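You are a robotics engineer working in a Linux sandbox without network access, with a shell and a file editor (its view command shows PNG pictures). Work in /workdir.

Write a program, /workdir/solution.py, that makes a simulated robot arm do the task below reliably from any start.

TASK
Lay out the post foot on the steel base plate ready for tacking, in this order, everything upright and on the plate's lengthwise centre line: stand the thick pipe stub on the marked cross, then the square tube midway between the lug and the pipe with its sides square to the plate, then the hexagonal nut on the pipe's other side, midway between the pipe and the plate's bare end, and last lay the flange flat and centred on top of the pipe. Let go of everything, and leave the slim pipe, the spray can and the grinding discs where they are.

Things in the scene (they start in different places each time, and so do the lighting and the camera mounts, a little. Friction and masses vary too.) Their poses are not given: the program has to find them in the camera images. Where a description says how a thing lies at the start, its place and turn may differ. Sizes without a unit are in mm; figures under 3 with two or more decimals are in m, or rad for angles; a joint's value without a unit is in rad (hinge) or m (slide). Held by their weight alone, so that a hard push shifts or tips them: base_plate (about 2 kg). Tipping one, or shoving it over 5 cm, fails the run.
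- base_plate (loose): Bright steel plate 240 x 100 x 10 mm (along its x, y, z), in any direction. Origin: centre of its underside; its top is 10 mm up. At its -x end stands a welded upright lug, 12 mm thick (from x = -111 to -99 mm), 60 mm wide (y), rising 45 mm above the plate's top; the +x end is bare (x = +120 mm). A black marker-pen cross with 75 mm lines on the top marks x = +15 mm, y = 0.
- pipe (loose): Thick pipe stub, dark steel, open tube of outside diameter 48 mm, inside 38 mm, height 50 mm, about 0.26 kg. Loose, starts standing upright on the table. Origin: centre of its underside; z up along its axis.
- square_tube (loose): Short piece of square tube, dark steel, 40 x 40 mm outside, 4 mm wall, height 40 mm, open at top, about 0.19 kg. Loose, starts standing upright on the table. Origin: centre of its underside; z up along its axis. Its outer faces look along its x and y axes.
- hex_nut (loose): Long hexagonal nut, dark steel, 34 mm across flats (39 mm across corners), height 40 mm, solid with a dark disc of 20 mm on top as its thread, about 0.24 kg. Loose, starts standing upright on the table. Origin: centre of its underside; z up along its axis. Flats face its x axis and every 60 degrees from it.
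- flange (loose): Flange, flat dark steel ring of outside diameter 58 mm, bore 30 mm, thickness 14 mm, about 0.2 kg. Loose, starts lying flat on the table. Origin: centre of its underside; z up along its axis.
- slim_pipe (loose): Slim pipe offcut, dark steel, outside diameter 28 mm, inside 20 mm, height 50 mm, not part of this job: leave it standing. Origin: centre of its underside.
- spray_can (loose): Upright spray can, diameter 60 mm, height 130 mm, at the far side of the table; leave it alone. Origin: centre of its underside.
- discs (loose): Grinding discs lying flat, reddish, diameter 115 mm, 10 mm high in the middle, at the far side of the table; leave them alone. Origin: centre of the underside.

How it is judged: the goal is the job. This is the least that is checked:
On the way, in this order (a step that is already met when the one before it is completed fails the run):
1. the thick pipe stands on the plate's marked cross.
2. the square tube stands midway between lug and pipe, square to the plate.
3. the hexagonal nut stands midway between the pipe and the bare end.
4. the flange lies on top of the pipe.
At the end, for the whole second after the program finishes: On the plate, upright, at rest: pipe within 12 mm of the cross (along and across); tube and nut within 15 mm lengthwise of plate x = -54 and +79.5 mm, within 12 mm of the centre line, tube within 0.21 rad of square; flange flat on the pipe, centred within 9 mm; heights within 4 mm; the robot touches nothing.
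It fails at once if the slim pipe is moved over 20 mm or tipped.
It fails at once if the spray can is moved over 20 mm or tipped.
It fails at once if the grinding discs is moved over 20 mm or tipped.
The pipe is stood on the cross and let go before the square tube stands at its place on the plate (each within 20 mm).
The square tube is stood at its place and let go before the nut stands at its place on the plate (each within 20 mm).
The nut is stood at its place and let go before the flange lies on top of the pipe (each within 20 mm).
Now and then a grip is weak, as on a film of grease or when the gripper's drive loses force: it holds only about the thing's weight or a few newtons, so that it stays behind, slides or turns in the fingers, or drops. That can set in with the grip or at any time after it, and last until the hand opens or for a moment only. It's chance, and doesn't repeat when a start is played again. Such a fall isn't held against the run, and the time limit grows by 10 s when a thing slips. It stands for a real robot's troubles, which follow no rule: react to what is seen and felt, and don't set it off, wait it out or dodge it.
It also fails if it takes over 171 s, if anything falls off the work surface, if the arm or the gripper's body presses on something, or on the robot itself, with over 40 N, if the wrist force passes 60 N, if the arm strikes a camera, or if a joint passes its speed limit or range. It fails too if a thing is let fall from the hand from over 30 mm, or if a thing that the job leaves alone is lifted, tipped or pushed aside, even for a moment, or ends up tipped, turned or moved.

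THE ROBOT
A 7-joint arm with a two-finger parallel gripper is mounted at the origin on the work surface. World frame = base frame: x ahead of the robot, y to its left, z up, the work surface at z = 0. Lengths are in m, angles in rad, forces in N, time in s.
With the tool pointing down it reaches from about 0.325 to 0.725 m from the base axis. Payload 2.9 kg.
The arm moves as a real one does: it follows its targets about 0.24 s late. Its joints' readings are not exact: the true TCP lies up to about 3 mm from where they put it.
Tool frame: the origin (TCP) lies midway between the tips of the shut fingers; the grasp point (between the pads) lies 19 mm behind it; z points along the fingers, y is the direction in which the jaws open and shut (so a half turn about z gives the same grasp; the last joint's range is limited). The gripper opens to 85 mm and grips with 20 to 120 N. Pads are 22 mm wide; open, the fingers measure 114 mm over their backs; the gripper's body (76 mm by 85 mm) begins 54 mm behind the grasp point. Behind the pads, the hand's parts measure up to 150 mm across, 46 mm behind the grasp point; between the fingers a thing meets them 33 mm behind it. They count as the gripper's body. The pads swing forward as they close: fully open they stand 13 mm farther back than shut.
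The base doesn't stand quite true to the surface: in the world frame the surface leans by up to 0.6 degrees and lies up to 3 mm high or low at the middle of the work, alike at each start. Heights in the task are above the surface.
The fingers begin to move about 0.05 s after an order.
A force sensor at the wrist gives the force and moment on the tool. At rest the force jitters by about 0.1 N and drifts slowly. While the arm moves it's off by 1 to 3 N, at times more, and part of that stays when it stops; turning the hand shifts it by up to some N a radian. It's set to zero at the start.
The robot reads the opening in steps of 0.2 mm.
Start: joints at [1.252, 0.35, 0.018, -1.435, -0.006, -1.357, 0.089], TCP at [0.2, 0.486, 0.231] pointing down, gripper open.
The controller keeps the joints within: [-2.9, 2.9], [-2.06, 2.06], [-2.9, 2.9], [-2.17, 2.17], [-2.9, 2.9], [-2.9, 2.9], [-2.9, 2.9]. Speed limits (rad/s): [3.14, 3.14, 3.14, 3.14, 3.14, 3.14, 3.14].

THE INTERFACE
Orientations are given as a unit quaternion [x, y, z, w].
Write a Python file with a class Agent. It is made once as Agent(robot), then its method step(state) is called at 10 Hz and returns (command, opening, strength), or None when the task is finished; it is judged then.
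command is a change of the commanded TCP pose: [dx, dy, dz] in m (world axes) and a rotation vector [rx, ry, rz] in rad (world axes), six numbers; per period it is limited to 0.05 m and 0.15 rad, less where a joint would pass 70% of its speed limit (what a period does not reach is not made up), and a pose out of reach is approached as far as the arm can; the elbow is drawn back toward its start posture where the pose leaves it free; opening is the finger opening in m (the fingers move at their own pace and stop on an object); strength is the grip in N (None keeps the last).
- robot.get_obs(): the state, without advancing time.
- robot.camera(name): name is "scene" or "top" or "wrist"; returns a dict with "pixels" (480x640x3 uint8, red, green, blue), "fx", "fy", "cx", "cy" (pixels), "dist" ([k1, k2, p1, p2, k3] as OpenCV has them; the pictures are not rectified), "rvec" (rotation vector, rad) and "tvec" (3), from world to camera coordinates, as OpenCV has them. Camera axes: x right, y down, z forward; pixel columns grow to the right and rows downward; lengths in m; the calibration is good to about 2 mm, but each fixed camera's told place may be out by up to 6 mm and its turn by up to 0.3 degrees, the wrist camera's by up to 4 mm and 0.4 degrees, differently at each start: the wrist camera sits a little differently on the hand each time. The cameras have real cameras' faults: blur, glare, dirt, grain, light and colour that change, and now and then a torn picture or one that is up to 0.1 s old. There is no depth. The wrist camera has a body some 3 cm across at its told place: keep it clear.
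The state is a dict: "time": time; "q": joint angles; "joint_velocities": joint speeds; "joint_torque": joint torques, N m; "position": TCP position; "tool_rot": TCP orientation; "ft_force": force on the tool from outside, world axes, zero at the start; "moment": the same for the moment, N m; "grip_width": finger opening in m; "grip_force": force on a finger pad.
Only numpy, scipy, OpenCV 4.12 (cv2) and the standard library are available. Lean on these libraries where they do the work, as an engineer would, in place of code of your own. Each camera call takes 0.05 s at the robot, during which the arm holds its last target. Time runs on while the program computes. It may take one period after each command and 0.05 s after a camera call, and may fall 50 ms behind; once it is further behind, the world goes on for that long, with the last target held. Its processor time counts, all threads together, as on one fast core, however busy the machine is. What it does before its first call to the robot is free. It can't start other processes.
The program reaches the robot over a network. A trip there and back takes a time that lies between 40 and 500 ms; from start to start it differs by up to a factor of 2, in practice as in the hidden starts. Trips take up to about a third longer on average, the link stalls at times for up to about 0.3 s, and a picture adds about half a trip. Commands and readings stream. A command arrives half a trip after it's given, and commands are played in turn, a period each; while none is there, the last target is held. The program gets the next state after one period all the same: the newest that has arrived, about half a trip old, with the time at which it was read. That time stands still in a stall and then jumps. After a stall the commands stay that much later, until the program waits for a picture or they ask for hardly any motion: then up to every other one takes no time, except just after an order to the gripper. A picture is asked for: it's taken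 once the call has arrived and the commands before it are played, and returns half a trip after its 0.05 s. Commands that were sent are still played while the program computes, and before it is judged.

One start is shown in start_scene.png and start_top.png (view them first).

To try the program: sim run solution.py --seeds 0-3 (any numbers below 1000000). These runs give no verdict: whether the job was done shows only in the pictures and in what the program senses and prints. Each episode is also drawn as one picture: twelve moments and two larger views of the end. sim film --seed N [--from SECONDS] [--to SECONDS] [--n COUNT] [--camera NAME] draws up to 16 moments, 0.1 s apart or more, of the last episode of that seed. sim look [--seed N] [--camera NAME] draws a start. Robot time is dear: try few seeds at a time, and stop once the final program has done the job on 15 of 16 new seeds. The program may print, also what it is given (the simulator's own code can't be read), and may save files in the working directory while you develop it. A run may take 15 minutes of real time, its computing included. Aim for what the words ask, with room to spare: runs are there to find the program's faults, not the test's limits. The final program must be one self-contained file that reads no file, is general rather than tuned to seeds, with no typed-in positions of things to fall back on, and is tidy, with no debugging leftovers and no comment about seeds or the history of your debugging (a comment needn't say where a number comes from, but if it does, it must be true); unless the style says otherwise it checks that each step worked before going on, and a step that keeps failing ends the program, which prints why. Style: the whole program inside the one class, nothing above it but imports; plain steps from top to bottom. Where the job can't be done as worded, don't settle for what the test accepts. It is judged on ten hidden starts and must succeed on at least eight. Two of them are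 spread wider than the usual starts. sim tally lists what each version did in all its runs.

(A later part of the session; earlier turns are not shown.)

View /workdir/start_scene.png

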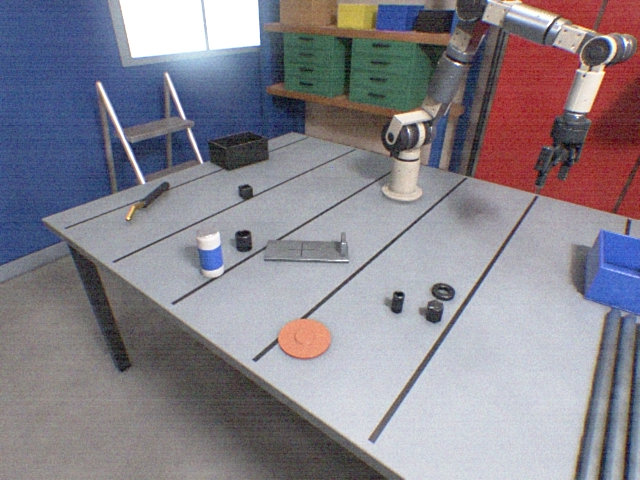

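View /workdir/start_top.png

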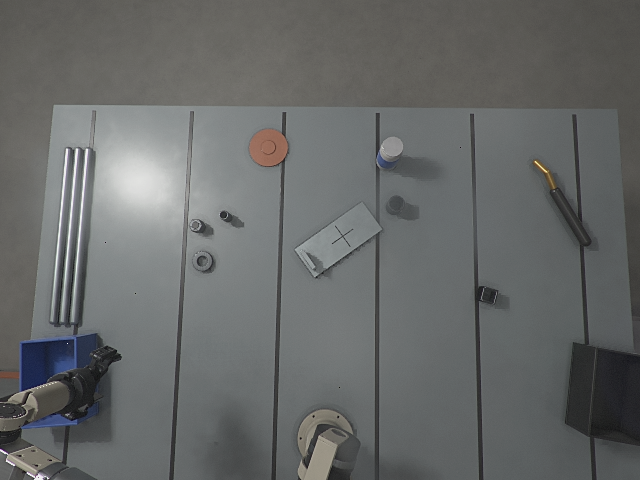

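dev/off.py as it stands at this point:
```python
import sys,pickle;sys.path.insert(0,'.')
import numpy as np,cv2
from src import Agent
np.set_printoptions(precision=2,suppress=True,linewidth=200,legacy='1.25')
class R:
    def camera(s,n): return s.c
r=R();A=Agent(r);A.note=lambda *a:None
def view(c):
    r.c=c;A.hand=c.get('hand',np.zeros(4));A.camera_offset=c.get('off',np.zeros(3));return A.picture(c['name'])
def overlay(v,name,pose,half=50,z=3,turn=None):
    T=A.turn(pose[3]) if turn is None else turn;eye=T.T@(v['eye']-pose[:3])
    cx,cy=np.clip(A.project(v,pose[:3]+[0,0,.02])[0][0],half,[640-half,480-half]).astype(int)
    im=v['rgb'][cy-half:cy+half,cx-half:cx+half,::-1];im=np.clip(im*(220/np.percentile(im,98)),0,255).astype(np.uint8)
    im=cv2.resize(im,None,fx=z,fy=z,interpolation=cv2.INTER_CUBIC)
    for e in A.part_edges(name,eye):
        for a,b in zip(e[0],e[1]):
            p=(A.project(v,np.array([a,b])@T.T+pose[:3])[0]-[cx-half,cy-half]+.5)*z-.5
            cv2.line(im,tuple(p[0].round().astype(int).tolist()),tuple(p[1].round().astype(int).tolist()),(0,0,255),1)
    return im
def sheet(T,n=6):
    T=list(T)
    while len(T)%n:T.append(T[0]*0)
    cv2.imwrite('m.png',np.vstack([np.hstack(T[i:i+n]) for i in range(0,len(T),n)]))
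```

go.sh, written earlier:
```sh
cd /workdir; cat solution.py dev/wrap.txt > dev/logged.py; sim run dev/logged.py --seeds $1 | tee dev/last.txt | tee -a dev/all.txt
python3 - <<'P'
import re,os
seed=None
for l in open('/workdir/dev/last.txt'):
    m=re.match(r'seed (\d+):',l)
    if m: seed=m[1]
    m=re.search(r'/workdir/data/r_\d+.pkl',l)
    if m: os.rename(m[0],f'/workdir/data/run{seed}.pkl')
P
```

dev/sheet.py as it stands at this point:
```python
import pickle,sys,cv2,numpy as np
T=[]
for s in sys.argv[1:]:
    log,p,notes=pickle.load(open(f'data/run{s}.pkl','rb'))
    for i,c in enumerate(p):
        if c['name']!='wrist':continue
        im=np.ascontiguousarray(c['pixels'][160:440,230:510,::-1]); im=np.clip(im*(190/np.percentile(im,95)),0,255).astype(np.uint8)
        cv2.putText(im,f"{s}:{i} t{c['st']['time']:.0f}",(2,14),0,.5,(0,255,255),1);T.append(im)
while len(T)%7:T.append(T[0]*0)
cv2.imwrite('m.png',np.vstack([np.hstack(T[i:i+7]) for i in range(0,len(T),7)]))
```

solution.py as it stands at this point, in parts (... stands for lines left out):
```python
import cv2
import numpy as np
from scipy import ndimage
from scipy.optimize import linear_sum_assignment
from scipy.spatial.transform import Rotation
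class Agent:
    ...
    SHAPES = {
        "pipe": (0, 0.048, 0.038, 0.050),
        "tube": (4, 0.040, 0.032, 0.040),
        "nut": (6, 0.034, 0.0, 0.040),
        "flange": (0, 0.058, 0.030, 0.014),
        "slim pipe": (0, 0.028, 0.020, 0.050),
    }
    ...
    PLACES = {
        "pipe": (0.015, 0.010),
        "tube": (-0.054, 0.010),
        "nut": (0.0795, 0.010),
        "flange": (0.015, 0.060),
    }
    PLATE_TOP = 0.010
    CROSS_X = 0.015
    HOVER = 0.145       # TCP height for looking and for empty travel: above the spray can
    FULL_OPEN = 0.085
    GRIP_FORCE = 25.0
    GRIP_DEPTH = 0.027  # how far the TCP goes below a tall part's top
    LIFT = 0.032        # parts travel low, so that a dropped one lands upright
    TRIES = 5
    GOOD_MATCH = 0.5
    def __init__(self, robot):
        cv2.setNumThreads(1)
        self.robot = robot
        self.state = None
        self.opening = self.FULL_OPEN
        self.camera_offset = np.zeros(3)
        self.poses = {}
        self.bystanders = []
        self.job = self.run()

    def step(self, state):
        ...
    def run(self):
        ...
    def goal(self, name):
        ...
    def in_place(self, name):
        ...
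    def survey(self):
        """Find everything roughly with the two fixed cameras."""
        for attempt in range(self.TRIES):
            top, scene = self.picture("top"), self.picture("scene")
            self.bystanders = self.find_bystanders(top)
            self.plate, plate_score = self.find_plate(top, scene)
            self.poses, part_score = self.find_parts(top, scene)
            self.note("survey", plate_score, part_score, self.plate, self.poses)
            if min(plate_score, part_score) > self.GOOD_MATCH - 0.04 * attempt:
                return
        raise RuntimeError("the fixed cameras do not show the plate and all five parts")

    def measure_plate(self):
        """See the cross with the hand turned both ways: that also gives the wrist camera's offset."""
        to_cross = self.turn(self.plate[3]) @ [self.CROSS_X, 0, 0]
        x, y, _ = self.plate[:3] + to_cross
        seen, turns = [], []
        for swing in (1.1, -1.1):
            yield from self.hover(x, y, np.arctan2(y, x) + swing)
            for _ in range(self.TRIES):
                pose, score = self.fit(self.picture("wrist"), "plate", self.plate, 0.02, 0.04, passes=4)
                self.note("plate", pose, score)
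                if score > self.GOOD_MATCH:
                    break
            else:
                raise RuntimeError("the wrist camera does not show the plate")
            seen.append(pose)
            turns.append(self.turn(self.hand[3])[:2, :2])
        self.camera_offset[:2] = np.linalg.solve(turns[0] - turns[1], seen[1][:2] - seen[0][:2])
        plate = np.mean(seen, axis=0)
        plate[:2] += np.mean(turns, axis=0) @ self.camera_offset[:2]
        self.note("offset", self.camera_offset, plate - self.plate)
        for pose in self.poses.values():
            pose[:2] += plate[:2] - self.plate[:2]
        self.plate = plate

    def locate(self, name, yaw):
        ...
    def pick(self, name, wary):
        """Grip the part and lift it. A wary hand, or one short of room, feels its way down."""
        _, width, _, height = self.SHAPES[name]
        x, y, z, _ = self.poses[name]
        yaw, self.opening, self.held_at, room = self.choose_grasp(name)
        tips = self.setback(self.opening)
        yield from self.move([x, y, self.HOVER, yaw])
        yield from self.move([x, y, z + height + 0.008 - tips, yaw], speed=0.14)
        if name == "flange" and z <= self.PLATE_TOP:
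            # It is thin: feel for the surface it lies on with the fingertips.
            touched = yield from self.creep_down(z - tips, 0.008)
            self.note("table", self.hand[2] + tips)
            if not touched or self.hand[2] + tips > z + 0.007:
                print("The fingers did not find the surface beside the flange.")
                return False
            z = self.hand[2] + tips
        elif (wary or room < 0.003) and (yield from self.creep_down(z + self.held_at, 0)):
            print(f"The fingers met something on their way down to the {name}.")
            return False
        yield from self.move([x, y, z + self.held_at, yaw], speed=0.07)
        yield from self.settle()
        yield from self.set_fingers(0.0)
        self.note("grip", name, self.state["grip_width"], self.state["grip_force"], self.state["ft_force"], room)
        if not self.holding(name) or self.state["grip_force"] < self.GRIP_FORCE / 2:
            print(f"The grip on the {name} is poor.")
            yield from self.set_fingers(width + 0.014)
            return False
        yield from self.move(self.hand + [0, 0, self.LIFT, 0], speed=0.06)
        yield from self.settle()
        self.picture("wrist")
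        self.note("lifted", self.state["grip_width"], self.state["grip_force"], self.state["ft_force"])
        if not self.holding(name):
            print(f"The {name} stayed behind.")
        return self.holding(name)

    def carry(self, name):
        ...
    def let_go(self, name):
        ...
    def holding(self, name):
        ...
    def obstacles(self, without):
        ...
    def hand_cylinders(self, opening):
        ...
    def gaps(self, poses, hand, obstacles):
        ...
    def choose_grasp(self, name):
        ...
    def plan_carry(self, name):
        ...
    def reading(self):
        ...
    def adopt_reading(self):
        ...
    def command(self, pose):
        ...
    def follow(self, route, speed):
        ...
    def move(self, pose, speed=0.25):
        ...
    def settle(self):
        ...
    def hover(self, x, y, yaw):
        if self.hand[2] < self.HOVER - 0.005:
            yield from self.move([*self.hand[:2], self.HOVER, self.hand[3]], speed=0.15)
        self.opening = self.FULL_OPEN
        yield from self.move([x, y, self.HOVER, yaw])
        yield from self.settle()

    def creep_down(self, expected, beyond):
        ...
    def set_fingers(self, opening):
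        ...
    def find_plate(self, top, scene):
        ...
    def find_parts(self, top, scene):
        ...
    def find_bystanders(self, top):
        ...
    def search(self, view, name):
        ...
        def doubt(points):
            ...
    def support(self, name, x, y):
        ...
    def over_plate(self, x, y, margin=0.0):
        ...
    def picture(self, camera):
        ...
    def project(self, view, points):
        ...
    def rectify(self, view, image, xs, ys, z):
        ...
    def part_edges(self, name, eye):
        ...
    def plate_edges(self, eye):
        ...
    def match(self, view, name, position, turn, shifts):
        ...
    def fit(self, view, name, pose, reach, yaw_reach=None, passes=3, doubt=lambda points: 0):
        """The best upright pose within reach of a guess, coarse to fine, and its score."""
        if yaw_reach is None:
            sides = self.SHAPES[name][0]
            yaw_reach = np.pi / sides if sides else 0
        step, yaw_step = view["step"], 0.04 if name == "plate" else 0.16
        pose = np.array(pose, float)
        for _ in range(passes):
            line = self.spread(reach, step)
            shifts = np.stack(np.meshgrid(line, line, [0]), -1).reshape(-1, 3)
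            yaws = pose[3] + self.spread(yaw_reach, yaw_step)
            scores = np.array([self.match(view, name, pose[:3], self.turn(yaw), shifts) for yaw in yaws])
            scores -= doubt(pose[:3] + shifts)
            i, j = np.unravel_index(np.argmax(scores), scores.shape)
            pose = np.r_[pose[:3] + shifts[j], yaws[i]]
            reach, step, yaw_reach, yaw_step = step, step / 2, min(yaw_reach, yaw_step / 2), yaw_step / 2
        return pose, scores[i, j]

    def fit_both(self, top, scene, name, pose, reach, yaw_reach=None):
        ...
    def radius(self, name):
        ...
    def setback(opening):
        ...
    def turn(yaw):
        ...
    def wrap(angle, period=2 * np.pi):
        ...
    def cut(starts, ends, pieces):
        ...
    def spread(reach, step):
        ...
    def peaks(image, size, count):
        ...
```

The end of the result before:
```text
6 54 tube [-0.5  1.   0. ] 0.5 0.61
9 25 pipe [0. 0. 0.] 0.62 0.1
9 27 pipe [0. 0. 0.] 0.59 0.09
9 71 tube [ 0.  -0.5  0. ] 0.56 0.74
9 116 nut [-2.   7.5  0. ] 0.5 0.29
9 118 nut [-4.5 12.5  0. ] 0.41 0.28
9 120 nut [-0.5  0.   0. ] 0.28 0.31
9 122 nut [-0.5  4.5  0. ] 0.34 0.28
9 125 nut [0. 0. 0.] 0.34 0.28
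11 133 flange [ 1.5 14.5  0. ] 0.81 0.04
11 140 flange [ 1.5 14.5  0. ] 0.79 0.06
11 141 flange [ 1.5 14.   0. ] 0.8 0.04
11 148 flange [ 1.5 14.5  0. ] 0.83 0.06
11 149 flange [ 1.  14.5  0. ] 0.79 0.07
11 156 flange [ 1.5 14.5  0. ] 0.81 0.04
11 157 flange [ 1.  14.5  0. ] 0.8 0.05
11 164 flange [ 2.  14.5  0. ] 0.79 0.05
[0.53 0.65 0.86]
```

```bash
cd /workdir; sed -i 's/        for c in super().carry(name):/        g=super().carry(name)\n        while True:\n            try: c=next(g)\n            except StopIteration as e: ret=e.value; break/; s/^        s.opening=0.0$/        s.opening=0.0; return ret/; s/<0.75/<0.6/' dev/inject.txt; bash dev/go.sh 12-14 dev/inject.txt
```

```text
seed 12: ran (154.32 s, 4.42 s of it while the program computed)
  peaks (forces smoothed over 0.04 s; joint_speed as a share of its limit): {'wrist_N': 10.61, 'joint_speed': 0.35}
  printed:
    0.0 survey 0.8825 0.6934 [0.5173 0.0309 0.     4.2616] 
    4.8 adopt [ 0.0063 -0.0013  0.0026 -0.0027]
    8.9 offset [-0.0021 -0.0002  0.    ] [ 0.0003 -0.0005  0.      0.005 ]
    12.6 locate pipe [0.4413 0.3855 0.     0.    ] [-3.  0.  0.] 0.8381 [-69.8363 368.6659 -10.    ] 0.4458
    15.8 grip pipe 0.0465 27.5521 [0.1087 0.3094 3.9715] 0.0409
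    INJECT pipe 0.135 [0.4703 0.1459 0.05   1.125 ]
    The pipe slipped out on the way.
    20.9 touch False 0.0172 0.0
    24.8 locate pipe [0.4839 0.1668 0.     0.    ] [ 8.5 34.   0. ] 0.693 [-27.2574 149.9861 -10.    ] 0.4458
    27.0 locate pipe [0.4839 0.1673 0.     0.    ] [0.  0.5 0. ] 0.7472 [-27.2574 150.4861 -10.    ] 0.4458
    29.4 locate pipe [0.4839 0.1678 0.     0.    ] [0.  0.5 0. ] 0.7743 [-27.2574 150.9861 -10.    ] 0.4458
    37.9 grip pipe 0.0472 26.871 [0.0867 0.4394 5.4011] 0.0307
    46.8 touch True -0.0003 0.0472
    49.6 locate pipe [0.5116 0.0168 0.01   0.    ] [ 0.5  0.  10. ] 0.9629 [0.5 0.  0. ] 0.4458
    52.6 locate tube [ 0.5403  0.3955  0.     -0.48  ] [0.5 2.  0. ] 0.7187 [ -0.5875 316.4094 -10.    ] -0.0342
    56.2 grip tube 0.0396 26.246 [ 0.4772 -0.0586  2.1713] 0.1299
    INJECT tube 0.096 [0.4536 0.1201 0.04   1.1247]
    The tube slipped out on the way.
    61.9 touch False 0.0171 0.0
    65.5 locate tube [ 0.4334  0.145   0.     -0.44  ] [-32.   30.5   0. ] 0.7328 [-107.5146   65.8996  -10.    ] 0.0058
    68.1 locate tube [ 0.4334  0.1445  0.     -0.44  ] [ 0.  -0.5  0. ] 0.7628 [-107.5146   65.3996  -10.    ] 0.0058
    71.8 locate tube [ 0.4329  0.144   0.     -0.44  ] [-0.5 -0.5  0. ] 0.7442 [-108.0146   64.8996  -10.    ] 0.0058
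    81.7 grip tube 0.0396 27.0726 [-0.2027  0.5497  3.849 ] 0.0605
    91.1 touch True -0.0006 0.0396
    93.9 locate tube [ 0.5419  0.0786  0.01   -0.44  ] [ 1.  -0.5 10. ] 0.8632 [ 1.  -0.5  0. ] 0.0058
    96.3 locate nut [0.6188 0.224  0.     0.36  ] [-3.5  0.5  0. ] 1.0165 [135.4746 265.3622 -10.    ] -0.765
    102.2 grip nut 0.0335 31.3333 [-0.388   0.4054  4.3615] 0.0461
    112.7 touch True -0.0008 0.0335
    115.7 locate nut [ 0.4843 -0.0419  0.01    0.6   ] [ 1.  -0.5 10. ] 1.0707 [ 1.  -0.5  0. ] -0.525
    118.9 locate flange [ 0.6113 -0.2205  0.      0.    ] [ 5. -2.  0.] 0.9757 [  99.6637 -237.3341  -60.    ] 0.4458
    122.3 grip flange 0.0558 30.1723 [-0.9338  1.0255  8.5672] 0.0371
    INJECT flange 0.163 [ 0.5779 -0.1318  0.0254  0.1291]
    The flange slipped out on the way.
    126.0 touch False 0.0556 0.0
    130.0 locate flange [ 0.5906 -0.1586  0.      0.    ] [ 16.5 -41.    0. ] 0.7478 [  78.9235 -175.4197  -60.    ] 0.4458
    132.3 locate flange [ 0.5906 -0.1586  0.      0.    ] [0. 0. 0.] 0.7963 [  78.9235 -175.4197  -60.    ] 0.4458
    134.7 locate flange [ 0.5911 -0.1591  0.      0.    ] [ 0.5 -0.5  0. ] 0.7935 [  79.4235 -175.9197  -60.    ] 0.4458
    140.8 grip flange 0.0571 27.2582 [0.4748 1.3073 7.8179] 0.0551
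    150.5 touch True 0.0017 0.0571
    152.8 locate flange [0.5116 0.0158 0.06   0.    ] [ 0. -1. 60.] 0.9652 [ 0. -1.  0.] 0.4458
    The pipe is seen 0.5 mm from its place.
    The tube is seen 1.1 mm from its place.
    The nut is seen 1.1 mm from its place.
    The flange is seen 1.0 mm from its place.
    Done: the post foot is laid out.
    /workdir/data/r_8485787583.pkl
seed 13: stopped at 171.01 s: out of time (171.01 s, 6.25 s of it while the program computed)
  peaks (forces smoothed over 0.04 s; joint_speed as a share of its limit): {'wrist_N': 12.84, 'joint_speed': 0.33}
  printed:
    0.0 survey 0.9278 0.7392 [0.5085 0.0424 0.     4.7924] 
    5.2 adopt [ 0.0062 -0.0009  0.0027 -0.0021]
    9.4 offset [-0.0013  0.0029  0.    ] [-0.0031 -0.001   0.     -0.0125]
    12.5 locate pipe [ 0.3124 -0.297   0.      0.    ] [1.5 0.  0. ] 1.0459 [-194.0142 -323.4592  -10.    ] -0.0675
    16.0 grip pipe 0.0463 27.5085 [1.606  0.8194 6.1158] 0.3171
    INJECT pipe 0.124 [ 0.4428 -0.0795  0.05   -1.4078]
    The pipe slipped out on the way.
    21.3 touch False 0.0174 0.0
    25.1 locate pipe [ 0.4371 -0.1187  0.      0.    ] [-13. -45.   0.] 0.987 [ -69.3136 -145.2118  -10.    ] -0.0675
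    27.5 locate pipe [ 0.4371 -0.1187  0.      0.    ] [0. 0. 0.] 1.0111 [ -69.3136 -145.2118  -10.    ] -0.0675
    28.9 locate pipe [ 0.4371 -0.1187  0.      0.    ] [0. 0. 0.] 0.9764 [ -69.3136 -145.2118  -10.    ] -0.0675
    36.7 grip pipe 0.0476 26.9494 [1.6424 0.8748 5.4517] 0.191
    45.7 touch True 0.0001 0.0476
    48.5 locate pipe [0.5074 0.0265 0.01   0.    ] [ 1.  0. 10.] 0.9506 [1. 0. 0.] -0.0675
    52.4 locate tube [ 0.2844  0.3425  0.     -0.8   ] [-2.5 -2.5  0. ] 1.0647 [-217.3603  247.1979  -10.    ] 0.7033
    56.0 grip tube 0.0396 26.1769 [ 0.4344  0.1155 -1.8666] 0.1992
    INJECT tube 0.096 [0.4061 0.0937 0.04   1.4095]
    The tube slipped out on the way.
    61.3 touch False 0.017 0.0
    65.1 locate tube [ 0.3893  0.103   0.     -0.32  ] [-27.  12.   0.] 0.9664 [-112.4149    7.7048  -10.    ] -0.3875
    68.1 locate tube [ 0.3893  0.103   0.     -0.32  ] [0. 0. 0.] 1.0113 [-112.4149    7.7048  -10.    ] -0.3875
    70.5 locate tube [ 0.3888  0.1025  0.     -0.32  ] [-0.5 -0.5  0. ] 1.0079 [-112.9149    7.2048  -10.    ] -0.3875
    79.4 grip tube 0.0396 26.7977 [0.4133 1.0165 4.5679] 0.0334
    88.9 touch True -0.0008 0.0396
    91.5 locate tube [0.5022 0.0963 0.01   0.04  ] [ 0.5  1.  10. ] 0.9251 [0.5 1.  0. ] -0.0275
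    94.8 locate nut [ 0.6814 -0.19    0.      0.4   ] [0.5 3.  0. ] 1.3026 [ 170.6353 -152.1061  -10.    ] 0.3325
    98.5 grip nut 0.0335 26.2612 [0.3746 0.3658 2.9013] 0.0303
    INJECT nut 0.082 [ 0.5713 -0.0928  0.04   -0.4831]
    The nut slipped out on the way.
    103.6 touch False 0.0173 0.0
    107.0 locate nut [ 0.5932 -0.1101  0.      0.2   ] [ 26.  -22.5   0. ] 0.9443 [ 82.4842 -72.2477 -10.    ] 0.1325
    109.2 locate nut [ 0.5932 -0.1101  0.      0.2   ] [0. 0. 0.] 0.9878 [ 82.4842 -72.2477 -10.    ] 0.1325
    111.3 locate nut [ 0.5937 -0.1101  0.      0.24  ] [0.5 0.  0. ] 1.0959 [ 82.9842 -72.2477 -10.    ] 0.1725
    120.2 grip nut 0.0337 25.878 [1.3131 0.6053 2.1047] 0.0274
    128.0 touch True 0.0009 0.0337
    130.5 locate nut [ 0.5112 -0.0379  0.01    0.08  ] [ 0.5  0.  10. ] 1.0529 [0.5 0.  0. ] 0.0125
    134.2 locate flange [0.5709 0.344  0.     0.    ] [ 4. 11.  0.] 1.0989 [ 63.4858 317.5408 -60.    ] -0.0675
    136.8 locate flange [0.5704 0.3445 0.     0.    ] [-0.5  0.5  0. ] 1.1401 [ 62.9858 318.0408 -60.    ] -0.0675
    144.4 grip flange 0.0562 27.8262 [0.6954 1.1745 5.1202] 0.0292
    INJECT flange 0.158 [ 0.5078  0.1841  0.0748 -1.5033]
    The flange slipped out on the way.
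    149.7 touch False 0.0266 0.0
    152.9 locate flange [0.5202 0.2232 0.     0.    ] [13. 50.  0.] 1.0454 [ 12.8422 196.7307 -60.    ] -0.0675
    155.2 locate flange [0.5207 0.2232 0.     0.    ] [0.5 0.  0. ] 1.1139 [ 13.3422 196.7307 -60.    ] -0.0675
    157.9 locate flange [0.5202 0.2237 0.     0.    ] [-0.5  0.5  0. ] 1.126 [ 12.8422 197.2307 -60.    ] -0.0675
    163.8 grip flange 0.0564 27.2187 [0.7719 0.1627 2.1072] 0.0229
seed 14: ran (166.73 s, 6.41 s of it while the program computed)
  peaks (forces smoothed over 0.04 s; joint_speed as a share of its limit): {'wrist_N': 13.74, 'joint_speed': 0.39}
  printed:
    0.0 survey 0.8502 0.7763 [ 0.6272 -0.0765  0.      2.2708] 
    5.8 adopt [ 0.0056 -0.0027  0.0016 -0.0052]
    10.3 offset [0.0007 0.0013 0.    ] [ 0.0023 -0.0019  0.     -0.0175]
    14.2 locate pipe [0.4233 0.2531 0.     0.    ] [ 1. -1.  0.] 0.846 [-196.7022  319.8327  -10.    ] -0.6825
    17.9 grip pipe 0.0469 26.7 [ 0.0336 -0.1147 -1.3949] 0.0657
    31.1 touch True -0.0022 0.0469
    34.0 locate pipe [ 0.6225 -0.0678  0.01    0.    ] [ 2.5 -1.  10. ] 0.8144 [ 2.5 -1.   0. ] -0.6825
    36.6 locate tube [ 0.5383 -0.2829  0.      0.48  ] [ 0. -1.  0.] 0.7293 [-125.223  -162.6235  -10.    ] -0.2025
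    40.4 grip tube 0.0396 25.7092 [ 0.2992 -0.0779  2.7122] 0.0578
    INJECT tube 0.115 [ 0.5984 -0.2145  0.04   -0.9815]
    The tube slipped out on the way.
    44.3 touch False 0.0173 0.0
    48.9 locate tube [ 0.6071 -0.2369  0.      0.52  ] [  6. -34.   0.] 0.7346 [ -56.3671 -116.6343  -10.    ] -0.1625
    52.0 locate tube [ 0.6076 -0.2374  0.      0.52  ] [ 0.5 -0.5  0. ] 0.723 [ -55.8671 -117.1343  -10.    ] -0.1625
    57.2 adopt [0.0009 0.0031 0.0005 0.005 ]
    57.6 locate tube [ 0.6071 -0.2374  0.      0.52  ] [-0.5  0.   0. ] 0.7602 [ -56.3671 -117.1343  -10.    ] -0.1625
    69.6 grip tube 0.0396 26.7538 [ 0.5977 -0.6419  2.7098] 0.0425
    82.1 touch True -0.0 0.0396
    85.7 locate tube [ 0.665  -0.1238  0.01    0.64  ] [ 1.5 -3.5 10. ] 0.7964 [ 1.5 -3.5  0. ] -0.0425
    88.6 locate nut [ 0.5128 -0.1949  0.     -0.12  ] [-1.5  0.5  0. ] 0.855 [ -66.5198 -178.2192  -10.    ] 0.7683
    92.3 grip nut 0.0335 26.7275 [ 0.364  -0.3189  1.6248] 0.0664
    INJECT nut 0.069 [ 0.5404 -0.0733  0.04   -0.7741]
    The nut slipped out on the way.
    96.7 touch False 0.0169 0.0
    100.9 locate nut [ 0.5342 -0.0954  0.     -0.36  ] [-11.5 -33.    0. ] 0.9934 [-45.1253 -78.7246 -10.    ] 0.5283
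    104.1 locate nut [ 0.5342 -0.0954  0.     -0.36  ] [0. 0. 0.] 1.0025 [-45.1253 -78.7246 -10.    ] 0.5283
    106.2 locate nut [ 0.5337 -0.0959  0.     -0.32  ] [-0.5 -0.5  0. ] 0.9734 [-45.6253 -79.2246 -10.    ] 0.5683
    115.6 grip nut 0.0337 26.2507 [ 0.2534 -0.3085  2.1665] 0.0079
    123.2 touch True 0.0041 0.0333
    126.4 locate nut [ 0.5808 -0.0172  0.01   -0.36  ] [ 1.5 -0.5 10. ] 0.9134 [ 1.5 -0.5  0. ] 0.5283
    129.2 locate flange [0.5598 0.2156 0.     0.    ] [1.5 1.5 0. ] 0.9027 [-62.7022 283.3327 -60.    ] -0.6825
    133.4 grip flange 0.0558 30.7815 [ 0.6948 -0.0929  3.695 ] 0.0211
    INJECT flange 0.167 [ 0.6517  0.0963  0.0254 -0.3942]
    The flange slipped out on the way.
    138.6 touch False 0.0425 0.0
    141.9 locate flange [0.6351 0.1157 0.     0.    ] [-24.5  32.    0. ] 0.6703 [ 12.6247 183.4548 -60.    ] -0.6825
    144.3 locate flange [0.6336 0.1162 0.     0.    ] [-1.5  0.5  0. ] 0.6719 [ 11.1247 183.9548 -60.    ] -0.6825
    146.3 locate flange [0.6336 0.1157 0.     0.    ] [ 0.  -0.5  0. ] 0.6988 [ 11.1247 183.4548 -60.    ] -0.6825
    152.6 grip flange 0.0558 28.5199 [ 0.103  -0.192   5.8699] 0.0383
    162.0 touch True -0.0003 0.0558
    165.1 locate flange [ 0.624  -0.0673  0.06    0.    ] [ 1.5  0.5 60. ] 0.7943 [1.5 0.5 0. ] -0.6825
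    The pipe is seen 2.7 mm from its place.
    The tube is seen 3.8 mm from its place.
    The nut is seen 1.6 mm from its place.
    The flange is seen 1.6 mm from its place.
    Done: the post foot is laid out.
    /workdir/data/r_8500390371.pkl
seed 12 drawn, picture: /workdir/pics/film_25_12.png
seed 13 drawn, picture: /workdir/pics/film_25_13.png
seed 14 drawn, picture: /workdir/pics/film_25_14.png
3 run
```

```bash
cd /workdir; python3 - <<'E'
s=open('dev/src.py').read()
def rep(a,b):
    global s
    assert s.count(a)==1,(a,s.count(a)); s=s.replace(a,b)
rep("[0.003, 0.003, 0.003, 0.03]","[0.006, 0.006, 0.006, 0.03]")
rep('''            seen.append(pose)
''','''            if not seen:
                self.adopt_reading()  # before its first move the arm does not stand quite on its target
            seen.append(pose)
''')
rep('''            cost = steps @ (1 + 40 * (z - lowest) + 200 * overreach) + 6 * z.max()
''','''            overhead = gaps[:, -1].min(axis=1) < margin  # where the part could fall on something
            cost = steps @ (1 + 40 * (z - lowest) + 200 * overreach + 15 * overhead) + 6 * z.max()
''')
rep('''        touched = yield from self.creep_down(rest, 0.009)
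        self.note("touch", touched, self.hand[2] - rest, self.state["grip_width"])
''','''        yield from self.creep_down(rest, 0.009)
        self.note("touch", self.hand[2] - rest, self.state["grip_width"])
''')
rep('''        log = np.log(cv2.GaussianBlur(cv2.cvtColor(rgb, cv2.COLOR_RGB2GRAY), (0, 0), 0.9 if camera == "wrist" else 0.7))
''','''        grey = cv2.cvtColor(rgb, cv2.COLOR_RGB2GRAY)
        log = np.log(cv2.GaussianBlur(grey, (0, 0), 0.9 if camera == "wrist" else 0.7))
''')
rep('''        self.camera_offset = np.zeros(3)
        self.poses = {}
        self.views = {name: [] for name in self.SHAPES}
        self.bystanders = []
''','''        self.hand = self.attitude = None  # the commanded pose, and its full orientation
        self.camera_offset = np.zeros(3)  # correction to the wrist camera's told place
        self.plate = None
        self.poses = {}
        self.views = {name: [] for name in self.SHAPES}
        self.bystanders = []
''')
rep('''        """The best upright pose within reach of a guess, coarse to fine, and its score."""''','''        """The best upright pose within reach of a guess, coarse to fine, and its score less any doubt."""''')
rep('''        yield from self.move([x, y, self.HOVER, yaw])
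        yield from self.move([x, y, z + height''','''        else:
            yield from self.move([x, y, self.HOVER, yaw])
        yield from self.move([x, y, z + height''')
open('dev/src.py','w').write(s)
open('solution.py','w').write(''.join(l for l in s.splitlines(True) if 'self.note(' not in l))
E
cat > dev/t8.py <<'E'
from off import *
for s in sys.argv[1:]:
    log,p,notes=pickle.load(open(f'data/run{s}.pkl','rb'))
    A.note=lambda *a:print('    ',a[1]) if n=='flange' or max(x[2] for x in a[1])>56 else None
    for t,k,a in notes:
        if a[0]=='route':
            c=p[k-1];A.poses=c['poses'];A.plate=c['plate'];A.hand=np.r_[np.array(a[1][0])/1000,a[2][0]];b=[n[2] for n in notes if n[2][0]=='bystanders'][-1];A.bystanders=[[*b[1],.04,.13],[*b[2],.064,.01]]
            n=min(A.PLACES,key=lambda n:np.linalg.norm(A.poses[n][:2]-A.hand[:2]));A.plan_carry(n)
    print(s,A.poses['slim pipe'],A.plate)
E
python3 dev/t8.py 12 13 14; awk 'length>120' solution.py; cat solution.py
```

```text
     [[611.0, -221.0, 30.0], [626.0, -165.0, 30.0], [620.0, -115.0, 30.0], [599.0, -71.0, 30.0], [571.0, -34.0, 80.0], [543.0, -7.0, 80.0], [521.0, 11.0, 80.0], [512.0, 17.0, 80.0]]
     [[591.0, -159.0, 30.0], [578.0, -108.0, 30.0], [577.0, -74.0, 30.0], [581.0, -51.0, 63.0], [584.0, -35.0, 80.0], [578.0, -22.0, 80.0], [556.0, -6.0, 80.0], [512.0, 17.0, 80.0]]
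12 [ 0.43 -0.24  0.    0.  ] [0.52 0.03 0.   4.27]
import itertools

import cv2
import numpy as np
from scipy import ndimage
from scipy.optimize import linear_sum_assignment
from scipy.spatial.transform import Rotation


class Agent:
    """Lays out the post foot on the base plate: pipe, tube, nut, flange.

    A pose is [x, y, z, yaw]. Methods that take robot time are generators that yield
    one command per period; run() is the job from top to bottom.
    """

    # name: (number of sides, 0 if round; outer width; inner width; height)
    SHAPES = {
        "pipe": (0, 0.048, 0.038, 0.050),
        "tube": (4, 0.040, 0.032, 0.040),
        "nut": (6, 0.034, 0.0, 0.040),
        "flange": (0, 0.058, 0.030, 0.014),
        "slim pipe": (0, 0.028, 0.020, 0.050),
    }
    # name: (x, z) of its underside on the plate, in the order of the job
    PLACES = {
        "pipe": (0.015, 0.010),
        "tube": (-0.054, 0.010),
        "nut": (0.0795, 0.010),
        "flange": (0.015, 0.060),
    }
    PLATE_TOP = 0.010
    CROSS_X = 0.015

    HOVER = 0.145       # TCP height for looking and for empty travel: above the spray can
    FULL_OPEN = 0.085
    GRIP_FORCE = 25.0
    GRIP_DEPTH = 0.027  # how far the TCP goes below a tall part's top
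    LIFT = 0.032        # parts travel low, so that a dropped one lands upright
    SEARCH = 0.07       # how far from its last place a part is looked for
    TRIES = 5
    GOOD_MATCH = 0.5

    def __init__(self, robot):
        cv2.setNumThreads(1)
        self.robot = robot
        self.state = None
        self.opening = self.FULL_OPEN
        self.hand = self.attitude = None  # the commanded pose, and its full orientation
        self.camera_offset = np.zeros(3)  # correction to the wrist camera's told place
        self.plate = None
        self.poses = {}
        self.views = {name: [] for name in self.SHAPES}
        self.bystanders = []
        self.job = self.run()

    def step(self, state):
        self.state = state
        try:
            return next(self.job), self.opening, self.GRIP_FORCE
        except StopIteration:
            print("Done: the post foot is laid out.")
        except RuntimeError as reason:
            print(f"Stopped: {reason}")
        return None

    # ------------------------------------------------------------------ the job

    def run(self):
        self.adopt_reading()
        self.survey()
        yield from self.measure_plate()
        tries = dict.fromkeys(self.PLACES, 0)
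        while to_do := [name for name in self.PLACES if not self.in_place(name)]:
            name = to_do[0]
            if tries[name] == self.TRIES:
                raise RuntimeError(f"the {name} is not in its place after {self.TRIES} tries")
            tries[name] += 1
            expected = self.poses[name][:2]
            yield from self.locate(name, self.choose_grasp(name)[0])
            if self.in_place(name):
                continue
            wary = tries[name] > 1 or np.linalg.norm(self.poses[name][:2] - expected) > 0.009
            carried = (yield from self.pick(name, wary)) and (yield from self.carry(name))
            yield from self.let_go(name)
            yield from self.locate(name, self.hand[3] if carried else self.another_yaw())
        for name in self.PLACES:
            off = np.linalg.norm((self.poses[name] - self.goal(name))[:2])
            print(f"The {name} is seen {1000 * off:.1f} mm from its place.")

    def goal(self, name):
        x, z = self.PLACES[name]
        goal = np.r_[self.plate[:3] + self.turn(self.plate[3]) @ [x, 0, z], self.plate[3]]
        if name == "flange":
            goal[:2] = self.poses["pipe"][:2]
        return goal

    def in_place(self, name):
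        error = self.poses[name] - self.goal(name)
        square = name != "tube" or abs(self.wrap(error[3], np.pi / 2)) < 0.1
        return square and np.linalg.norm(error[:3]) < (0.0045 if name == "flange" else 0.006)

    def survey(self):
        """Find everything roughly with the two fixed cameras."""
        for attempt in range(self.TRIES):
            top, scene = self.picture("top"), self.picture("scene")
            self.bystanders = self.find_bystanders(top)
            self.plate, plate_score = self.find_plate(top, scene)
            self.poses, part_score = self.find_parts(top, scene)
            if min(plate_score, part_score) > self.GOOD_MATCH - 0.04 * attempt:
                return
        raise RuntimeError("the fixed cameras do not show the plate and all five parts")

    def measure_plate(self):
        """See the cross with the hand turned both ways: that also gives the wrist camera's offset."""
        to_cross = self.turn(self.plate[3]) @ [self.CROSS_X, 0, 0]
        x, y, _ = self.plate[:3] + to_cross
        seen, turns = [], []
        for swing in (1.1, -1.1):
            for _ in range(self.TRIES):
                view = yield from self.look_from(x, y, np.arctan2(y, x) + swing)
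                pose, score = self.fit([view], "plate", self.plate, 0.02, 0.04, passes=4)
                if score > self.GOOD_MATCH:
                    break
                swing *= 0.9 if swing > 0 else 1.1  # out of the glare
            else:
                raise RuntimeError("the wrist camera does not show the plate")
            if not seen:
                self.adopt_reading()  # before its first move the arm does not stand quite on its target
            seen.append(pose)
            turns.append(self.turn(self.hand[3])[:2, :2])
        self.camera_offset[:2] = np.linalg.solve(turns[0] - turns[1], seen[1][:2] - seen[0][:2])
        plate = np.mean(seen, axis=0)
        plate[:2] += np.mean(turns, axis=0) @ self.camera_offset[:2]
        for pose in self.poses.values():
            pose[:2] += plate[:2] - self.plate[:2]
        self.plate = plate

    def locate(self, name, yaw):
        """Measure a part from right above it, in the latest pictures since it was last gripped."""
        views = self.views[name]
        for attempt in range(self.TRIES):
            guess = self.poses[name]
            views.append((yield from self.look_from(guess[0], guess[1], yaw)))
            pose, score = self.search(views[-2:], name)
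            if score > self.GOOD_MATCH - 0.015 * attempt:
                self.poses[name] = pose
                if np.linalg.norm(pose[:2] - guess[:2]) < 0.01 or attempt > 0:
                    self.check_neighbours(views[-1], name)
                    return
            yaw = self.another_yaw()
        raise RuntimeError(f"the {name} cannot be found standing upright")

    def another_yaw(self):
        """A turn of the hand that gives the camera other glare and another line of sight."""
        x, y, _, yaw = self.hand
        return yaw + (0.7 if yaw < np.arctan2(y, x) else -0.9)

    def check_neighbours(self, view, name):
        """Put right the poses of nearby parts that are not where they were thought to be."""
        for other, known in self.poses.items():
            covered = other == "pipe" and self.poses["flange"][2] > self.PLATE_TOP
            if not covered and 0.04 < np.linalg.norm(known[:2] - self.poses[name][:2]) < 0.14:
                seen, score = self.fit([view], other, known, 0.014)
                if score > self.GOOD_MATCH + 0.15 and np.linalg.norm(seen[:2] - known[:2]) > 0.004:
                    self.poses[other] = seen
                    self.views[other].clear()

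    def pick(self, name, wary):
        """Grip the part and lift it. A wary hand, or one short of room, feels its way down."""
        _, width, _, height = self.SHAPES[name]
        x, y, z, _ = self.poses[name]
        yaw, self.opening, room = self.choose_grasp(name)
        grip_z = z + self.held_at(name)
        if abs(yaw - self.hand[3]) > 0.15:
            yield from self.go_to([x, y, self.HOVER, yaw])
        else:
            yield from self.move([x, y, self.HOVER, yaw])
        yield from self.move([x, y, z + height + 0.008 - self.setback(self.opening), yaw], speed=0.14)
        if (wary or room < 0.003) and (yield from self.creep_down(grip_z, 0)):
            print(f"The fingers met something on their way down to the {name}.")
            return False
        yield from self.go_to([x, y, grip_z, yaw], speed=0.07)
        yield from self.set_fingers(0.0)
        self.views[name].clear()
        if not self.holding(name) or self.state["grip_force"] < self.GRIP_FORCE / 2:
            print(f"The grip on the {name} is poor.")
            yield from self.set_fingers(width + 0.014)
            return False
        yield from self.go_to([x, y, grip_z + self.LIFT, yaw], speed=0.06)
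        if not self.holding(name):
            print(f"The {name} stayed behind.")
        return self.holding(name)

    def carry(self, name):
        """Take the part to just above its place; stop at once if it leaves the fingers."""
        route = self.plan_carry(name)
        for command in self.follow(route, speed=0.14):
            yield command
            if not self.holding(name):
                print(f"The {name} slipped out on the way.")
                self.poses[name][:2] = self.state["position"][:2]
                return False
        yield from self.go_to(route[-1], speed=0.07)
        self.poses[name][:2] = self.hand[:2]
        return True

    def let_go(self, name):
        """Lower whatever is between the shut fingers until it is felt to stand, and open them."""
        if self.opening > 0 or self.shut_on_nothing():
            return
        rest = self.support(name, *self.hand[:2]) + self.held_at(name)
        yield from self.creep_down(rest, 0.009)
        if not self.shut_on_nothing():
            yield from self.set_fingers(self.SHAPES[name][1] + 0.018)

    def holding(self, name):
        return -0.004 < self.state["grip_width"] - self.SHAPES[name][1] < 0.002

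    def shut_on_nothing(self):
        return self.state["grip_width"] < 0.01

    # ------------------------------------------------------------------ planning

    def obstacles(self, without):
        """Everything but one part as upright cylinders: rows of x, y, radius, top."""
        rows = list(self.bystanders)
        for name, pose in self.poses.items():
            if name != without:
                rows.append([pose[0], pose[1], self.radius(name), pose[2] + self.SHAPES[name][3]])
        plate = [(x, y, 0.014, self.PLATE_TOP)
                 for x in np.linspace(-0.108, 0.108, 11) for y in np.linspace(-0.038, 0.038, 4)]
        lug = [(-0.105, y, 0.008, self.PLATE_TOP + 0.045) for y in np.linspace(-0.025, 0.025, 6)]
        for x, y, radius, top in plate + lug:
            rows.append([*(self.plate[:3] + self.turn(self.plate[3]) @ [x, y, 0])[:2], radius, top])
        return np.array(rows)

    def hand_cylinders(self, opening):
        """The hand as upright cylinders: rows of x, y, radius, underside, from the TCP at yaw 0."""
        rows = [[0, 0, 0.045, 0.052], [0.075, 0.022, 0.025, 0.115]]
        for side in (-1, 1):
            rows += [[0, side * (opening / 2 + 0.005), 0.013, 0.0],
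                     [0, side * (opening / 2 + 0.012), 0.020, 0.036],
                     [0, side * 0.055, 0.022, 0.055]]
        return np.array(rows)

    def gaps(self, poses, hand, obstacles):
        """Sideways gaps [pose, hand cylinder, obstacle], and the TCP height that clears each pair."""
        centres = ((poses[:, 0] + 1j * poses[:, 1])[:, None]
                   + np.exp(1j * poses[:, 3])[:, None] * (hand[:, 0] + 1j * hand[:, 1]))
        gaps = np.abs(centres[:, :, None] - (obstacles[:, 0] + 1j * obstacles[:, 1]))
        return gaps - hand[:, 2:3] - obstacles[:, 2], obstacles[:, 3] - hand[:, 3:4]

    def held_at(self, name):
        """The TCP's height over the underside of the gripped part; the fingertips stay 3 mm above that."""
        _, width, _, height = self.SHAPES[name]
        return max(height - self.GRIP_DEPTH, 0.003 - self.setback(width))

    def choose_grasp(self, name):
        """The yaw and opening that leave the hand the most room, and that room."""
        sides, width, _, _ = self.SHAPES[name]
        x, y, z, part_yaw = self.poses[name]
        outward = np.arctan2(y, x)
        faces = part_yaw + np.pi / 2 + np.linspace(0, 2 * np.pi, sides or 36, endpoint=False)
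        swings = self.wrap(faces - outward)
        swings = swings[np.abs(swings) < 2.0]
        poses = np.array([[x, y, 0, outward + swing] for swing in swings])
        obstacles = self.obstacles(name)
        obstacles = obstacles[obstacles[:, 3] > z + 0.003]
        options = []
        for play in (0.012, 0.007):
            opening = width + 2 * play
            gaps, clear_at = self.gaps(poses, self.hand_cylinders(opening), obstacles)
            room = gaps[:, clear_at > z + self.held_at(name) - 0.006].min(axis=1)
            merit = np.minimum(room, 0.025) + np.minimum(room, play) - 0.003 * np.abs(swings)
            options += [(m, pose[3], opening, r) for m, pose, r in zip(merit, poses, room)]
        _, yaw, opening, room = max(options)
        return yaw, opening, room

    def plan_carry(self, name):
        """A short, low route to the part's place: the best of a fan of curves, each raised where it must be."""
        goal, held_at = self.goal(name), self.held_at(name)
        outward = np.arctan2(goal[1], goal[0])
        goal[3] = outward + self.wrap(goal[3] - outward, np.pi)  # fingers across the plate
        goal[2] += held_at + self.LIFT - self.PLATE_TOP
        lowest = held_at + self.LIFT
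        hand = np.vstack([self.hand_cylinders(self.SHAPES[name][1]), [0, 0, self.radius(name), -held_at]])
        obstacles = self.obstacles(name)
        obstacles = obstacles[obstacles[:, 3] > self.PLATE_TOP]
        u = np.linspace(0, 1, 50)[:, None]
        yaws = self.hand[3] + (goal[3] - self.hand[3]) * np.clip(u / 0.7, 0, 1)
        start, end = self.hand[:2], goal[:2]
        bends = [np.zeros(2)] + [size * np.array([np.cos(a), np.sin(a)])
                                 for size in (0.15, 0.33) for a in goal[3] + np.arange(8) * np.pi / 4]
        options = []
        for leave, arrive in itertools.product(bends, bends):
            xy = ((1 - u) ** 3 * start + 3 * u * (1 - u) ** 2 * (start + leave)
                  + 3 * u ** 2 * (1 - u) * (end + arrive) + u ** 3 * end)
            steps = np.r_[0, np.linalg.norm(np.diff(xy, axis=0), axis=1)]
            along = np.cumsum(steps)
            margin = 0.011 + 0.08 * np.minimum(along, along[-1] - along).clip(max=0.15)
< truncated lines 305-401 >
...ngers have got there or stopped on something."""
        self.opening = opening
        start, widths = self.state["grip_width"], {}
        for _ in range(25):
            yield np.zeros(6)
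            width = widths[self.state["time"]] = self.state["grip_width"]
            stopped = len(widths) > 2 and np.ptp(list(widths.values())[-3:]) < 0.0005
            if abs(width - opening) < 0.002 or stopped and abs(width - start) > 0.003:
                return

    # ------------------------------------------------------------------ finding things

    def find_plate(self, top, scene):
        """Find the cross as four dark arms, then the way round that suits the outline and the lug."""
        xs, ys = np.arange(0.25, 0.78, 0.0025), np.arange(-0.35, 0.35, 0.0025)
        flat = self.rectify(top, top["log"], xs, ys, self.PLATE_TOP)
        lines = cv2.morphologyEx(flat, cv2.MORPH_BLACKHAT, np.ones((5, 5)))
        u, v = np.mgrid[-16:17, -16:17]
        quarters = np.arange(4) * np.pi / 2
        angles = np.arange(0, np.pi / 2, 0.1)
        votes = []
        for angle in angles:
            arms = []
            for a in angle + quarters:
                along, across = u * np.cos(a) + v * np.sin(a), v * np.cos(a) - u * np.sin(a)
                ridge = np.exp(-across ** 2 / 1.5) - np.exp(-across ** 2 / 13.5) / 3
                arms.append(cv2.filter2D(lines, -1, ridge * (np.abs(along - 8.5) < 6)))
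            votes.append(np.min(arms, axis=0))
        votes = np.array(votes)
        fits = []
        for i, j in self.peaks(votes.max(axis=0), 15, 3):
            for yaw in angles[np.argmax(votes[:, i, j])] + quarters:
                guess = [xs[i] - self.CROSS_X * np.cos(yaw), ys[j] - self.CROSS_X * np.sin(yaw), 0, yaw]
                fits.append(self.fit_both(top, scene, "plate", guess, 0.004, 0.04))
        return max(fits, key=lambda fit: fit[1])

    def find_parts(self, top, scene):
        """Match every shape to the darkest spots. Returns the poses and the poorest match."""
        xs, ys = np.arange(0.1, 0.8, 0.004), np.arange(-0.56, 0.56, 0.004)
        darkness = []
        for view in (top, scene):
            dark = cv2.morphologyEx(view["log"], cv2.MORPH_BLACKHAT, np.ones((35, 35)))
            dark = cv2.morphologyEx(dark, cv2.MORPH_OPEN, cv2.getStructuringElement(cv2.MORPH_ELLIPSE, (5, 5)))
            darkness.append(cv2.GaussianBlur(self.rectify(view, dark, xs, ys, 0.015), (0, 0), 3))
        votes = darkness[0] * (0.25 + cv2.dilate(darkness[1], np.ones((3, 3))))
        x, y = np.meshgrid(xs, ys, indexing="ij")
        votes[self.over_plate(x, y, 0.015) | (np.abs(np.hypot(x, y) - 0.525) > 0.235)] = 0
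        can_x, can_y, can_radius, _ = self.bystanders[0]
        votes[np.hypot(x - can_x, y - can_y) < can_radius + 0.005] = 0
        spots = [[xs[i], ys[j], 0, 0] for i, j in self.peaks(votes, 15, 8)]
        names = list(self.SHAPES)
        fits = [[self.fit_both(top, scene, name, spot, 0.016) for spot in spots] for name in names]
        scores = np.array([[score for _, score in row] for row in fits])
        rows, columns = linear_sum_assignment(scores, maximize=True)
        return {names[i]: fits[i][j][0] for i, j in zip(rows, columns)}, scores[rows, columns].min()

    def find_bystanders(self, top):
        """The spray can by its blue band and the discs by their red, as cylinders with room to spare."""
        xs, ys = np.arange(0.5, 0.95, 0.004), np.arange(-0.5, 0.5, 0.004)
        rgb = cv2.GaussianBlur(top["rgb"], (0, 0), 1)
        redness = np.log(rgb[:, :, 0] / rgb[:, :, 2])
        found = []
        for sign, z, blur in ((-1, 0.06, 3), (1, 0.005, 10)):
            flat = cv2.GaussianBlur(self.rectify(top, sign * redness, xs, ys, z), (0, 0), blur)
            i, j = np.unravel_index(np.argmax(flat), flat.shape)
            found.append(np.array([xs[i], ys[j]]))
        band, discs = found
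        away = band - top["eye"][:2]
        can = band + 0.025 * away / np.linalg.norm(away)
        return [[*can, 0.040, 0.130], [*discs, 0.064, 0.010]]

    def search(self, views, name):
        """The part's best pose in wrist pictures: near its last, and resting on what is there."""
        guess = self.poses[name]
        line = self.spread(self.SEARCH, 0.005)
        levels = np.unique(self.support(name, *np.meshgrid(guess[0] + line, guess[1] + line)))
        if name != "flange":
            levels = levels[levels <= self.PLATE_TOP]

        def doubt(points):
            x, y, z = points.T
            away = np.hypot(x - guess[0], y - guess[1])
            return away.clip(max=0.015) * 3 + (np.abs(self.support(name, x, y) - z) > 0.001)

        fits = [self.fit(views, name, [guess[0], guess[1], z, guess[3]], self.SEARCH, doubt=doubt) for z in levels]
        pose, score = max(fits, key=lambda fit: fit[1])
        for other, known in self.poses.items():
            # A flange that seems to lie on another part must match better than that part does bare.
            below = other != name and np.linalg.norm(known[:2] - pose[:2]) < self.radius(other)
            if below and self.fit(views, other, known, 0.004)[1] > score:
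                return pose, 0.0
        return pose, score

    def support(self, name, x, y):
        """The height of what a part centred at x, y would come to rest on."""
        height = self.PLATE_TOP * self.over_plate(x, y)
        for other, pose in self.poses.items():
            if other != name:
                above = np.hypot(x - pose[0], y - pose[1]) < self.radius(other)
                height = np.maximum(height, above * (pose[2] + self.SHAPES[other][3]))
        return height

    def over_plate(self, x, y, margin=0.0):
        local = (x - self.plate[0] + 1j * (y - self.plate[1])) * np.exp(-1j * self.plate[3])
        return (np.abs(local.real) < 0.12 + margin) & (np.abs(local.imag) < 0.05 + margin)

    # ------------------------------------------------------------------ matching models to pictures

    def picture(self, camera):
        """Take a picture and find its edges: in brightness, and close up also in hue, which shadows lack."""
        shot = self.robot.camera(camera)
        rot = cv2.Rodrigues(np.asarray(shot["rvec"], float))[0]
        rgb = shot["pixels"].astype(np.float32) + 10
        grey = cv2.cvtColor(rgb, cv2.COLOR_RGB2GRAY)
        log = np.log(cv2.GaussianBlur(grey, (0, 0), 0.9 if camera == "wrist" else 0.7))
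        view = {
            "rgb": rgb, "log": log, "rot": rot, "eye": -rot.T @ np.asarray(shot["tvec"], float),
            "matrix": np.array([[shot["fx"], 0, shot["cx"]], [0, shot["fy"], shot["cy"]], [0, 0, 1]]),
            "dist": np.asarray(shot["dist"], float), "free": np.ones_like(log), "close": camera == "wrist",
        }
        if view["close"]:
            view["eye"] += self.turn(self.hand[3]) @ self.camera_offset
            view["free"][292:] = 0  # the open hand fills the foot of the picture,
            view["free"][292:385, 282:452] = 1  # but for the gap between the fingers
            hue = np.log(cv2.GaussianBlur(rgb, (0, 0), 1.5)) @ np.float32([-0.5, 1, -0.5])
            view["hue edges"] = self.edge_field(hue, 6, 0.003) * view["free"][:, :, None]
        view["edges"] = self.edge_field(log, 3 if view["close"] else 2, 0.008) * view["free"][:, :, None]
        return view

    def edge_field(self, image, span, faintest):
        """The image's gradient, scaled by the contrast around it and by the grain."""
        gx, gy = (cv2.Sobel(image, cv2.CV_32F, i, 1 - i, scale=1 / 8) for i in (1, 0))
        power = gx * gx + gy * gy
        contrast = np.sqrt(cv2.GaussianBlur(power, (0, 0), span) + 4 * np.median(power[::4, ::4]) + faintest ** 2)
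        return cv2.merge([gx / contrast, gy / contrast])

    def project(self, view, points):
        """Pixels of world points, and how the pixels move with the points."""
        local = (np.reshape(points, (-1, 3)) - view["eye"]) @ view["rot"].T
        local[:, 2] = np.maximum(local[:, 2], 0.6 * np.hypot(local[:, 0], local[:, 1]))
        pixels, slopes = cv2.projectPoints(local, np.zeros(3), np.zeros(3), view["matrix"], view["dist"])
        return pixels[:, 0], slopes[:, 3:6].reshape(-1, 2, 3) @ view["rot"]

    def rectify(self, view, image, xs, ys, z):
        """The image as a map of the level plane at height z."""
        pixels, _ = self.project(view, np.stack(np.meshgrid(xs, ys, [z], indexing="ij"), -1))
        pixels = pixels.reshape(len(xs), len(ys), 2).astype(np.float32)
        return cv2.remap(image, pixels, None, cv2.INTER_LINEAR, borderMode=cv2.BORDER_REPLICATE)

    def part_edges(self, name, eye):
        """Edges seen from eye, in the part's frame: (starts, ends, whether dark on their left)."""
        sides, outer, inner, height = self.SHAPES[name]
        count = sides or 32
        angles = (np.arange(count) - 0.5) * 2 * np.pi / count
        corners = np.c_[np.cos(angles), np.sin(angles), 0 * angles] / (2 * np.cos(np.pi / count))
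        ring = np.array(self.cut(corners, np.roll(corners, -1, axis=0), 32 // count))
        low = ring * (outer - 0.0015)  # blur makes dark things look a little smaller
        top = low + [0, 0, height]
        front = np.cross(low[1] - low[0], eye - low[0])[:, 2] < 0
        left, right = front & ~np.roll(front, 1), ~front & np.roll(front, 1)
        edges = [(*top[:, ~front], True), (*top[:, front], False), (*low[:, front], True),
                 (*self.cut(top[0, left], low[0, left], 6), True), (*self.cut(low[0, right], top[0, right], 6), True)]
        if inner:
            bore = ring * inner
            edges.append((*(bore + [0, 0, height]), False))
        if inner and height > inner:  # the foot of a deep bore, as far as it shows
            middles = bore.mean(axis=0)
            sight = middles + (eye - middles) * height / eye[2]
            seen = (np.cross(bore[1] - bore[0], sight[:, None] - bore[0])[:, :, 2] > 0).all(axis=1)
            edges.append((*bore[:, seen], False))
        return edges

    def plate_edges(self, eye):
        """The plate's outline, the lug's top and both lines of the cross."""
        z, x = self.PLATE_TOP, self.CROSS_X
        pen = 0.001 + 0.0035 * np.linalg.norm(eye)  # half a line's width, as blurred from that far
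        corners = np.array([[1, 1, 0], [-1, 1, 0], [-1, -1, 0], [1, -1, 0]])
        boxes = [((0, 0, z), (0.12, 0.05, 0), False), ((-0.105, 0, z + 0.045), (0.006, 0.03, 0), False),
                 ((x, 0, z), (0.0375, pen, 0), True), ((x, 0, z), (pen, 0.0375, 0), True)]
        return [(*self.cut(centre + corners * size, centre + np.roll(corners, -1, axis=0) * size, 14), dark)
                for centre, size, dark in boxes]

    def match(self, view, name, position, turn, shifts):
        """How well a model's edges lie on the picture's, for each shift: about 0 if not, about 1 if so."""
        eye = turn.T @ (view["eye"] - position)
        edges = self.plate_edges(eye) if name == "plate" else self.part_edges(name, eye)
        starts, ends = (np.concatenate([edge[i] for edge in edges]) @ turn.T + position for i in (0, 1))
        dark = np.concatenate([np.full(len(edge[0]), edge[2]) for edge in edges])
        pixels, slopes = self.project(view, (starts + ends) / 2)
        tangents = np.einsum("nij,nj->ni", slopes, ends - starts)
        lengths = np.linalg.norm(tangents, axis=1) + 1e-9
        tx, ty = (tangents / lengths[:, None]).T.astype(np.float32)
        where = np.float32((shifts @ slopes.reshape(-1, 3).T).reshape(len(shifts), -1, 2) + pixels)

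        def sample(layer):
            return cv2.remap(view[layer], where, None, cv2.INTER_LINEAR)

        def agreement(layer, reverse):
            gx, gy = cv2.split(sample(layer))
            across = gy * tx - gx * ty
            return np.maximum(across, -reverse * across) - np.abs(gx * tx + gy * ty)

        if view["close"] and name != "plate":  # from close by, a part can look lighter than its shadow
            total = agreement("edges", np.where(dark, 0.7, 1)) + 0.5 * dark * agreement("hue edges", 1)
        else:
            total = agreement("edges", np.where(dark, -1, 1))
        return total @ lengths / np.maximum(sample("free") @ lengths, 0.7 * lengths.sum())

    def fit(self, views, name, pose, reach, yaw_reach=None, passes=3, doubt=lambda points: 0):
        """The best upright pose within reach of a guess, coarse to fine, and its score less any doubt."""
        if yaw_reach is None:
            sides = self.SHAPES[name][0]
            yaw_reach = np.pi / sides if sides else 0
        step = 0.002 if views[0]["close"] else 0.004
        yaw_step = 0.04 if name == "plate" else 0.16
        pose = np.array(pose, float)
        for _ in range(passes):
            line = self.spread(reach, step)
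            shifts = np.stack(np.meshgrid(line, line, [0]), -1).reshape(-1, 3)
            yaws = pose[3] + self.spread(yaw_reach, yaw_step)
            scores = np.mean([[self.match(view, name, pose[:3], self.turn(yaw), shifts) for yaw in yaws]
                              for view in views], axis=0) - doubt(pose[:3] + shifts)
            i, j = np.unravel_index(np.argmax(scores), scores.shape)
            pose = np.r_[pose[:3] + shifts[j], yaws[i]]
            reach, step, yaw_reach, yaw_step = step, step / 2, min(yaw_reach, yaw_step / 2), yaw_step / 2
        return pose, scores[i, j]

    def fit_both(self, top, scene, name, pose, reach, yaw_reach=None):
        """The pose from the top camera, scored in both fixed cameras."""
        pose, score = self.fit([top], name, pose, reach, yaw_reach, passes=2)
        return pose, (2 * score + self.fit([scene], name, pose, 0.012, 0, passes=2)[1]) / 3

    # ------------------------------------------------------------------ small helpers

    def radius(self, name):
        sides, width, _, _ = self.SHAPES[name]
        return width / 2 / (np.cos(np.pi / sides) if sides else 1)

    @staticmethod
    def setback(opening):
        """How far behind the TCP the fingertips are: they swing on an arc, 13 mm when fully open."""
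        return 0.0568 - np.sqrt(0.0571 ** 2 - (opening / 2 - 0.0059) ** 2)

    @staticmethod
    def turn(yaw):
        return Rotation.from_rotvec([0, 0, yaw]).as_matrix()

    @staticmethod
    def wrap(angle, period=2 * np.pi):
        return (angle + period / 2) % period - period / 2

    @staticmethod
    def cut(starts, ends, pieces):
        points = np.linspace(starts, ends, pieces + 1, axis=1)
        return points[:, :-1].reshape(-1, 3), points[:, 1:].reshape(-1, 3)

    @staticmethod
    def spread(reach, step):
        return step * np.arange(-round(reach / step), round(reach / step) + 1)

    @staticmethod
    def peaks(image, size, count):
        found = np.argwhere(image == ndimage.maximum_filter(image, size))
        return found[np.argsort(-image[tuple(found.T)])[:count]]
Traceback (most recent call last):
  File "/workdir/dev/t8.py", line 3, in <module>
    log,p,notes=pickle.load(open(f'data/run{s}.pkl','rb'))
                            ~~~~^^^^^^^^^^^^^^^^^^^^^^^^^
FileNotFoundError: [Errno 2] No such file or directory: 'data/run13.pkl'
```

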